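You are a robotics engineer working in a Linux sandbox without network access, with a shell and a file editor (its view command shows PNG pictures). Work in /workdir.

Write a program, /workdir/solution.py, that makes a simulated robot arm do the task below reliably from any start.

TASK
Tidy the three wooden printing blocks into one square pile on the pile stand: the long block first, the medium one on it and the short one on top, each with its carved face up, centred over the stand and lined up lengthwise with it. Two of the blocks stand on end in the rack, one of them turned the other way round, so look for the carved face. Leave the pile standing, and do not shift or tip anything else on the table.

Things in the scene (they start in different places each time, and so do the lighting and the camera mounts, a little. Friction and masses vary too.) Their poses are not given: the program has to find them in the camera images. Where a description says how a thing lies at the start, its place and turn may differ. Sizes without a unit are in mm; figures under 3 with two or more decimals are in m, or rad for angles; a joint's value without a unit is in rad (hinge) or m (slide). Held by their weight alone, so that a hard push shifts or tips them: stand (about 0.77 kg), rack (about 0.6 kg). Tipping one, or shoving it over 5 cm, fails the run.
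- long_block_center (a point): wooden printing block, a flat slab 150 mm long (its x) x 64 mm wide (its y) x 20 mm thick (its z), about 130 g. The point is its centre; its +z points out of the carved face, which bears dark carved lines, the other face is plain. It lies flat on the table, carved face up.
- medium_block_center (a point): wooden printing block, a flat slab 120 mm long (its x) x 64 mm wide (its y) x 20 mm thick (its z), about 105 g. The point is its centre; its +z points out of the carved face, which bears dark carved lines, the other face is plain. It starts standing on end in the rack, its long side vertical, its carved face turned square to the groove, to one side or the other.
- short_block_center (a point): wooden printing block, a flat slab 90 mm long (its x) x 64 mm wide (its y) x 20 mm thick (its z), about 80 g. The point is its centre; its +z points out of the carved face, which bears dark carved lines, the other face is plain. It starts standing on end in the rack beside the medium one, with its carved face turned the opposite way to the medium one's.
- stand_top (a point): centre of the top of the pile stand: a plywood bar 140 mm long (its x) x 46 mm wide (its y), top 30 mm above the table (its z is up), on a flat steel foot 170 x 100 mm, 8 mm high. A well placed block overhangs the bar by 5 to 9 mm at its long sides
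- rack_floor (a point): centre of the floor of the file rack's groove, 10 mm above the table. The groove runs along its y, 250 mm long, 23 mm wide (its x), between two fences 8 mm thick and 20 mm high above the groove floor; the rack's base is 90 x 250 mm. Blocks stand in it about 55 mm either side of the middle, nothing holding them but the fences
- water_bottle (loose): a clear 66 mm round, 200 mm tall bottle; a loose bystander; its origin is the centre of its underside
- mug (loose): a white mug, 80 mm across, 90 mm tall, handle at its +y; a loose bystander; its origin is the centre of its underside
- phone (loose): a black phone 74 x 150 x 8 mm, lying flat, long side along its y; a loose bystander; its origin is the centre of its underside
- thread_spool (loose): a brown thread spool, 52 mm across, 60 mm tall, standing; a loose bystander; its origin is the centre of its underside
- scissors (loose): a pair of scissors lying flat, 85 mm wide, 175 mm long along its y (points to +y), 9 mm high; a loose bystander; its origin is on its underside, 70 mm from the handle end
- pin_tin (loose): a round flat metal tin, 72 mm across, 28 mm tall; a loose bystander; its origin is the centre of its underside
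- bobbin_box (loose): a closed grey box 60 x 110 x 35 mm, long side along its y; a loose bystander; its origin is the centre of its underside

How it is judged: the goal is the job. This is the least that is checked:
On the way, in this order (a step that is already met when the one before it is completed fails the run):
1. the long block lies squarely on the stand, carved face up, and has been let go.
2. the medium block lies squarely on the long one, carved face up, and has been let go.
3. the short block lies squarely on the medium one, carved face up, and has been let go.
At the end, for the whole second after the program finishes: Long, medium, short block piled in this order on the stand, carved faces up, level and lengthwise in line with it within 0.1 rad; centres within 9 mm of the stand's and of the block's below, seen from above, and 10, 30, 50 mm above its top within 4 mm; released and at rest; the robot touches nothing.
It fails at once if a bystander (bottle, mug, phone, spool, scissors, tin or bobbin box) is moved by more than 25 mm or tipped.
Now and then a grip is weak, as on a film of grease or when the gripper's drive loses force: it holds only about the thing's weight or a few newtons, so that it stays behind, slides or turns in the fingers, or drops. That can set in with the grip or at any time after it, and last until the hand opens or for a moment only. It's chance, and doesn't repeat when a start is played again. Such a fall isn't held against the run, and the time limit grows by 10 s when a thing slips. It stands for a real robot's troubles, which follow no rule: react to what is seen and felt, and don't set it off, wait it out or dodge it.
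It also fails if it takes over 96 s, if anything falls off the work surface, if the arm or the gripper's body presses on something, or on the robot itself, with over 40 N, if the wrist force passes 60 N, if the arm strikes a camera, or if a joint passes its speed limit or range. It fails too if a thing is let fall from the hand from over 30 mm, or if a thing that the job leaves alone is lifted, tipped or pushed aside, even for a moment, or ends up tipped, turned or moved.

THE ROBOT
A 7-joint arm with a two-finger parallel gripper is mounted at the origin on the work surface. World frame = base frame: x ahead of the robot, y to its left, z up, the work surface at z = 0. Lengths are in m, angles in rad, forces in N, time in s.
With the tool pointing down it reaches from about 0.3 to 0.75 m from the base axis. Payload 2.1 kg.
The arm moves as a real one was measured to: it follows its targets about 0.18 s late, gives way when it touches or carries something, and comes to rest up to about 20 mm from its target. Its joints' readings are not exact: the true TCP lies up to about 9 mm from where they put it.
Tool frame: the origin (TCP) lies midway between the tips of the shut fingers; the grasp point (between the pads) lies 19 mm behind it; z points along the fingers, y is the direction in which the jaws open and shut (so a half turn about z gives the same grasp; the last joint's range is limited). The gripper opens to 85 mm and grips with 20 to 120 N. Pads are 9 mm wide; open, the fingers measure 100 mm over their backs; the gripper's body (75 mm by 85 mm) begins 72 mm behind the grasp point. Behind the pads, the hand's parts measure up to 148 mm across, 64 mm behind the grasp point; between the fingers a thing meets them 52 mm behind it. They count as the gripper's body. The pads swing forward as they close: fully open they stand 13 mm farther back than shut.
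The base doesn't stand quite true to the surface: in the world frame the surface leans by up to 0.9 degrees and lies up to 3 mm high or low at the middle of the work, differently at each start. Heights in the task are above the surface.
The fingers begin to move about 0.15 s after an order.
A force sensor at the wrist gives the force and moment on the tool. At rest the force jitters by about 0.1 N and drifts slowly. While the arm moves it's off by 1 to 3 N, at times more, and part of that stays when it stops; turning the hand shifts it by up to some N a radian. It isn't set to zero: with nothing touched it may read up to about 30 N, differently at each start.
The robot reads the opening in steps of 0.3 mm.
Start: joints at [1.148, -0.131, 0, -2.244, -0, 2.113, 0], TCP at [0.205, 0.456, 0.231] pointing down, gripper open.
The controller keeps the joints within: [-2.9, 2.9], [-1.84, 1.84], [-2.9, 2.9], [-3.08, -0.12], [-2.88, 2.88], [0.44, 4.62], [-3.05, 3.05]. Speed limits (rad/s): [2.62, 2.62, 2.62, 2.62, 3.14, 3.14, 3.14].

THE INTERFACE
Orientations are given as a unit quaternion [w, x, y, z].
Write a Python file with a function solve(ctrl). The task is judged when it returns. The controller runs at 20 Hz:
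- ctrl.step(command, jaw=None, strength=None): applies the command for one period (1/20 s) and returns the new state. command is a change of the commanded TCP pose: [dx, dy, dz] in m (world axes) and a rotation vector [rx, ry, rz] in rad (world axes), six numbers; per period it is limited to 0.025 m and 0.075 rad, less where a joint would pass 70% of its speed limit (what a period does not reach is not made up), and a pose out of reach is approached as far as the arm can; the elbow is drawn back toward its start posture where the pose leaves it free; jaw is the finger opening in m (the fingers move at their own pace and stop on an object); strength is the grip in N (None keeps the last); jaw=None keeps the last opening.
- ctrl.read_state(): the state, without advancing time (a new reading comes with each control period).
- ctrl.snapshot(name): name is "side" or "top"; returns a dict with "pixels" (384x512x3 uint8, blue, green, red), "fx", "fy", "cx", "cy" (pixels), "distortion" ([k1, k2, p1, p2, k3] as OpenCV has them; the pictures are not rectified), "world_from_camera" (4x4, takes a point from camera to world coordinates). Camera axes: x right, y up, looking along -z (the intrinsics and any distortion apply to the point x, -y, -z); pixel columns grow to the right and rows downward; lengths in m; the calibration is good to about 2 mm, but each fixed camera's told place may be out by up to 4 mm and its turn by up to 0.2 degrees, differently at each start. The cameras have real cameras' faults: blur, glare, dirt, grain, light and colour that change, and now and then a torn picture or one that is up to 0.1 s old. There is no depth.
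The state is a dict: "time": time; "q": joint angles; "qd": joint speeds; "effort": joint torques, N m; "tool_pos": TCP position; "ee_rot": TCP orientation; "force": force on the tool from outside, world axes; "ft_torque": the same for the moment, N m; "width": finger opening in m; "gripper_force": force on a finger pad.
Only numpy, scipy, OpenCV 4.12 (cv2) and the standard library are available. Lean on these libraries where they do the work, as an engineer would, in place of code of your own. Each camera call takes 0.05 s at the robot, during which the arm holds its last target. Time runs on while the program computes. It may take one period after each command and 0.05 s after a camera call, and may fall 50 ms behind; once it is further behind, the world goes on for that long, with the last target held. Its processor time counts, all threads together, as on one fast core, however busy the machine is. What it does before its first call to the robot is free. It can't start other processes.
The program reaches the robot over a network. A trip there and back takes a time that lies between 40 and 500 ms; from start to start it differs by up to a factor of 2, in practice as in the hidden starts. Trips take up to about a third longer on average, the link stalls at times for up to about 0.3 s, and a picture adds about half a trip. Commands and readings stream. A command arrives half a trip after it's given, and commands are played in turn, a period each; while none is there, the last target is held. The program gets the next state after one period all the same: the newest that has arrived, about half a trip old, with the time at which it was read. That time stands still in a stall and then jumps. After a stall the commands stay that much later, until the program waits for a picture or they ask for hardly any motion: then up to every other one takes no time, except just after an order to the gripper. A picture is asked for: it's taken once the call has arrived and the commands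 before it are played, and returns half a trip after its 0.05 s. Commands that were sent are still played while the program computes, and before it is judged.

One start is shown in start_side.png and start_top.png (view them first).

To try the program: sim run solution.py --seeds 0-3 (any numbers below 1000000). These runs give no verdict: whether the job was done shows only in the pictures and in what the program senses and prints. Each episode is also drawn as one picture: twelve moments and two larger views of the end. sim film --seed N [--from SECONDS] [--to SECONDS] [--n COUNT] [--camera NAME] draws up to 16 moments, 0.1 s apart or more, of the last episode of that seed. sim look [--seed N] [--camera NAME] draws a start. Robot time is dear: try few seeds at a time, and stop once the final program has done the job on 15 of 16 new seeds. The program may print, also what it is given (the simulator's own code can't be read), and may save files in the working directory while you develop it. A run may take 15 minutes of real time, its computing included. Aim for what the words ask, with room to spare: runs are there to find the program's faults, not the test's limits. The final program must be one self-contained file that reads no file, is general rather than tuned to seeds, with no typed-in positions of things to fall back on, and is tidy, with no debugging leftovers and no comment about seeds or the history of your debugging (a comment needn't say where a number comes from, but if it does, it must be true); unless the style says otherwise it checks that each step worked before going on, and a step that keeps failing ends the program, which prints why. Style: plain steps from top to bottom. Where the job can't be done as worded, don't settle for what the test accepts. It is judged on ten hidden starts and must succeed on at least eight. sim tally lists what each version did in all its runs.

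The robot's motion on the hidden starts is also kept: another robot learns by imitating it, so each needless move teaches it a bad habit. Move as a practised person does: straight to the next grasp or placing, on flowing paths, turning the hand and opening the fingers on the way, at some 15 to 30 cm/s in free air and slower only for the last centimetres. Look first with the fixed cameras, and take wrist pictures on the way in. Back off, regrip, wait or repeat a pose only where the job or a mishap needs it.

View /workdir/start_side.png

View /workdir/start_top.png

```bash
cd /workdir; ls -la; sim --help; sim run --help; sim look --help; sim film --help; nproc; python3 -c "import sys,numpy,scipy,cv2;print(sys.version,numpy.__version__,scipy.__version__)"; python3 -c "import matplotlib"
```

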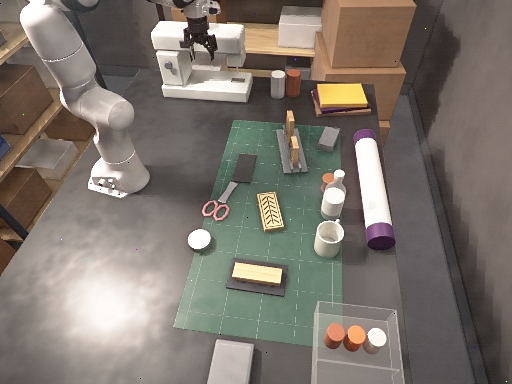

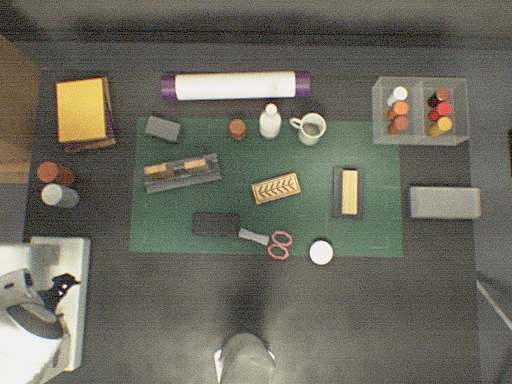

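```text
total 704
drwxr-xr-x  3 agent agent   4096 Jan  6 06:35 .
drwxr-xr-x 23 root  root    4096 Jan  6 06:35 ..
drwxr-xr-x  2 agent agent   4096 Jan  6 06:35 pics
-rw-r--r--  1 agent agent 270446 Jan  1  1970 start_side.png
-rw-r--r--  1 agent agent 433901 Jan  1  1970 start_top.png
usage: sim [-h] {run,look,film,tally} ...

positional arguments:
  {run,look,film,tally}

options:
  -h, --help            show this help message and exit
usage: sim run [-h] [--seeds SEEDS] [--film] program

positional arguments:
  program

options:
  -h, --help     show this help message and exit
  --seeds SEEDS
  --film
usage: sim look [-h] [--seed SEED] [--camera CAMERA]

options:
  -h, --help       show this help message and exit
  --seed SEED
  --camera CAMERA
usage: sim film [-h] [--seed SEED] [--from START] [--to STOP] [--n N]
                [--camera CAMERA]

options:
  -h, --help       show this help message and exit
  --seed SEED
  --from START
  --to STOP
  --n N
  --camera CAMERA
4
3.13.15 (main, Aug  5 2026, 12:25:43) [GCC 15.3.0] 2.3.5 1.16.1
Traceback (most recent call last):
  File "<string>", line 1, in <module>
    import matplotlib
ModuleNotFoundError: No module named 'matplotlib'
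```

```bash
cd /workdir; sim look --seed 1; sim look --seed 2 --camera top; ls pics; sim tally
```

```text
picture: /workdir/pics/look_1.png
picture: /workdir/pics/look_2.png
look_1.png
look_2.png
no runs yet
```

View /workdir/pics/look_1.png

View /workdir/pics/look_2.png

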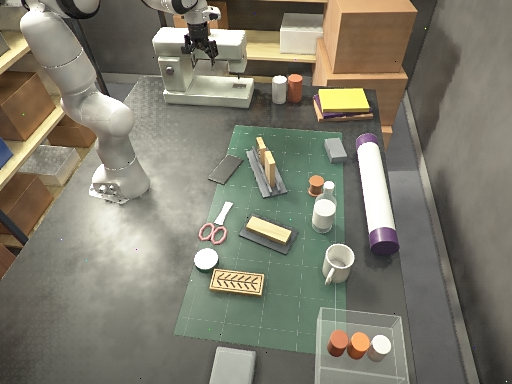

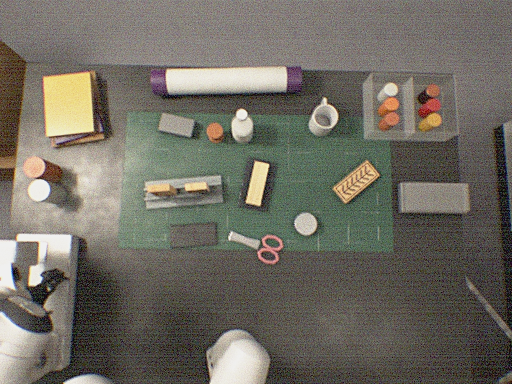

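```bash
cd /workdir; mkdir -p dev data; cat > dev/cap.py <<'E'
import pickle, time, os, numpy as np
def solve(ctrl):
    s=ctrl.read_state(); print(s)
    out={'state':s,'snaps':[]}
    for n in ['top','side','top','side','top','side']:
        out['snaps'].append((n,ctrl.snapshot(n)))
        print(n,ctrl.read_state()['time'])
    for n,d in out['snaps'][:2]:
        print(n,{k:v for k,v in d.items() if k!='pixels'})
    k=len([f for f in os.listdir('/workdir/data') if f.startswith('cap')])
    pickle.dump(out,open('/workdir/data/cap_%d.pkl'%(time.time()*1000),'wb'))
E
time sim run dev/cap.py --seeds 0-1; ls data pics
```

```text
seed 0: ran (2.32 s)
  peaks (forces smoothed over 0.04 s; joint_speed as a share of its limit): {'wrist_N': 0.03, 'joint_speed': 0.0}
  printed:
    {'time': 0.0, 'q': array([ 1.14799698e+00, -1.25270734e-01,  5.49302027e-06, -2.24357575e+00,
           -1.11040773e-07,  2.11254830e+00,  5.55144825e-06]), 'qd': array([-1.08105273e-03, -3.11276658e-04, -8.30733626e-04,  8.31481410e-05,
            4.29732208e-04,  1.68473611e-03,  6.97395429e-05]), 'effort': array([ -0.13971714, -27.50484288,  -0.20319731,  23.54964086,
             0.66846114,   2.50616442,   0.04219239]), 'tool_pos': array([0.20493628, 0.45548678, 0.22844876]), 'ee_rot': array([ 0.00156327,  0.83973307,  0.54299179, -0.00241684]), 'force': array([ 2.95627981,  5.49663093, -9.19503359]), 'ft_torque': array([ 0.1327653 , -0.17483861, -0.06496724]), 'gripper_force': 0.0, 'width': 0.0855}
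    top 0.1333
    side 0.2667
    top 0.4583
    side 0.6167
    top 0.8167
    side 0.9833
    top {'fx': 370.9653333333333, 'fy': 371.09866666666665, 'cx': 257.036, 'cy': 191.57466666666667, 'distortion': array([ 8.700e-03, -5.664e-02, -3.500e-04,  8.000e-05,  3.764e-02]), 'world_from_camera': array([[-0.00590707,  0.99093369, -0.13422192,  0.35221649],
           [-0.99996302, -0.00669244, -0.00540087, -0.06349744],
           [-0.00625017,  0.13418505,  0.99093658,  1.20365619],
           [ 0.        ,  0.        ,  0.        ,  1.        ]])}
    side {'fx': 345.12, 'fy': 344.74666666666667, 'cx': 263.21733333333333, 'cy': 191.98, 'distortion': array([-5.457e-02,  6.415e-02,  2.800e-04, -1.000e-05, -2.073e-02]), 'world_from_camera': array([[ 0.98749721, -0.1219527 ,  0.09988391,  0.6211055 ],
           [ 0.1574455 ,  0.73185408, -0.66302377, -0.80844558],
           [ 0.00775709,  0.6704604 ,  0.74190477,  0.91581907],
           [ 0.        ,  0.        ,  0.        ,  1.        ]])}
seed 1: ran (2.22 s)
  peaks (forces smoothed over 0.04 s; joint_speed as a share of its limit): {'wrist_N': 0.06, 'joint_speed': 0.0}
  printed:
    {'time': 0.0, 'q': array([ 1.14800392e+00, -1.25271896e-01,  6.63705581e-07, -2.24358029e+00,
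            9.48529052e-07,  2.11256329e+00, -1.32003268e-06]), 'qd': array([-0.00107783,  0.00038435,  0.00132655,  0.00065377,  0.00058644,
            0.00080174,  0.00055959]), 'effort': array([ -0.33658389, -27.10377423,  -0.41099853,  23.70752085,
             0.70761136,   2.55083565,   0.041076  ]), 'tool_pos': array([0.20493612, 0.45548976, 0.22844855]), 'ee_rot': array([ 0.00155948,  0.83973078,  0.54299536, -0.00241238]), 'force': array([ 0.76733487, -5.37224274, -2.37462914]), 'ft_torque': array([-0.05332662,  0.00833388, -0.06429502]), 'gripper_force': 0.0, 'width': 0.0855}
    top 0.1167
    side 0.2583
    top 0.425
    side 0.5833
    top 0.7333
    side 0.8833
    top {'fx': 370.9653333333333, 'fy': 371.09866666666665, 'cx': 257.036, 'cy': 191.57466666666667, 'distortion': array([ 8.700e-03, -5.664e-02, -3.500e-04,  8.000e-05,  3.764e-02]), 'world_from_camera': array([[-2.00840899e-02,  9.91186930e-01, -1.30939297e-01,
             3.52089199e-01],
           [-9.99797567e-01, -2.00691087e-02,  1.43414516e-03,
            -4.26231135e-02],
           [-1.20632904e-03,  1.30941594e-01,  9.91389350e-01,
             1.22548616e+00],
           [ 0.00000000e+00,  0.00000000e+00,  0.00000000e+00,
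             1.00000000e+00]])}
    side {'fx': 345.12, 'fy': 344.74666666666667, 'cx': 263.21733333333333, 'cy': 191.98, 'distortion': array([-5.457e-02,  6.415e-02,  2.800e-04, -1.000e-05, -2.073e-02]), 'world_from_camera': array([[ 0.99078266, -0.07914197,  0.10993759,  0.63197315],
           [ 0.13184416,  0.74969177, -0.64852091, -0.78546851],
           [-0.03109408,  0.6570379 ,  0.75321601,  0.93258535],
           [ 0.        ,  0.        ,  0.        ,  1.        ]])}
2 run
data:
cap_1799217389302.pkl
cap_1799217389952.pkl

pics:
look_1.png
look_2.png

real	0m3.950s
user	0m0.022s
sys	0m0.005s
```

```bash
cd /workdir; sed -i '/print/d' dev/cap.py; sed -i "s/^    out={/    s=ctrl.read_state()\n    out={/; /for n,d in out/d" dev/cap.py; cat dev/cap.py; sim run dev/cap.py --seeds 2-15 | grep seed; 
cat > dev/load.py <<'E'
import pickle,glob
def caps():
    return [pickle.load(open(f,'rb')) for f in sorted(glob.glob('/workdir/data/cap_*.pkl'))]
E
cat > dev/mont.py <<'E'
import sys; sys.path.insert(0,'/workdir/dev')
from load import *; import cv2,numpy as np
C=caps();print(len(C))
for k,(n,sl) in enumerate([('top',np.s_[70:290,100:430]),('side',np.s_[90:350,150:400])]):
    ims=[c['snaps'][k][1]['pixels'][sl] for c in C]
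    m=np.vstack([np.hstack(ims[i:i+4]) for i in range(0,16,4)])
    cv2.imwrite(f'/workdir/pics/m_{n}.png',cv2.resize(m,None,fx=1.4,fy=1.4,interpolation=cv2.INTER_CUBIC))
E
python3 dev/mont.py
```

```text
import pickle, time, os, numpy as np
def solve(ctrl):
    s=ctrl.read_state()
    out={'state':s,'snaps':[]}
    for n in ['top','side','top','side','top','side']:
        out['snaps'].append((n,ctrl.snapshot(n)))
    k=len([f for f in os.listdir('/workdir/data') if f.startswith('cap')])
    pickle.dump(out,open('/workdir/data/cap_%d.pkl'%(time.time()*1000),'wb'))
seed 2: ran (2.34 s)
seed 3: ran (2.06 s)
seed 4: ran (2.32 s)
seed 5: ran (2.38 s)
seed 6: ran (2.26 s)
seed 7: ran (2.26 s)
seed 8: ran (2.07 s)
seed 9: ran (2.13 s)
seed 10: ran (2.14 s)
seed 11: ran (2.13 s)
seed 12: ran (2.44 s)
seed 13: ran (2.05 s)
seed 14: ran (2.23 s)
seed 15: ran (2.28 s)
16
```

View /workdir/pics/m_top.png

View /workdir/pics/m_side.png

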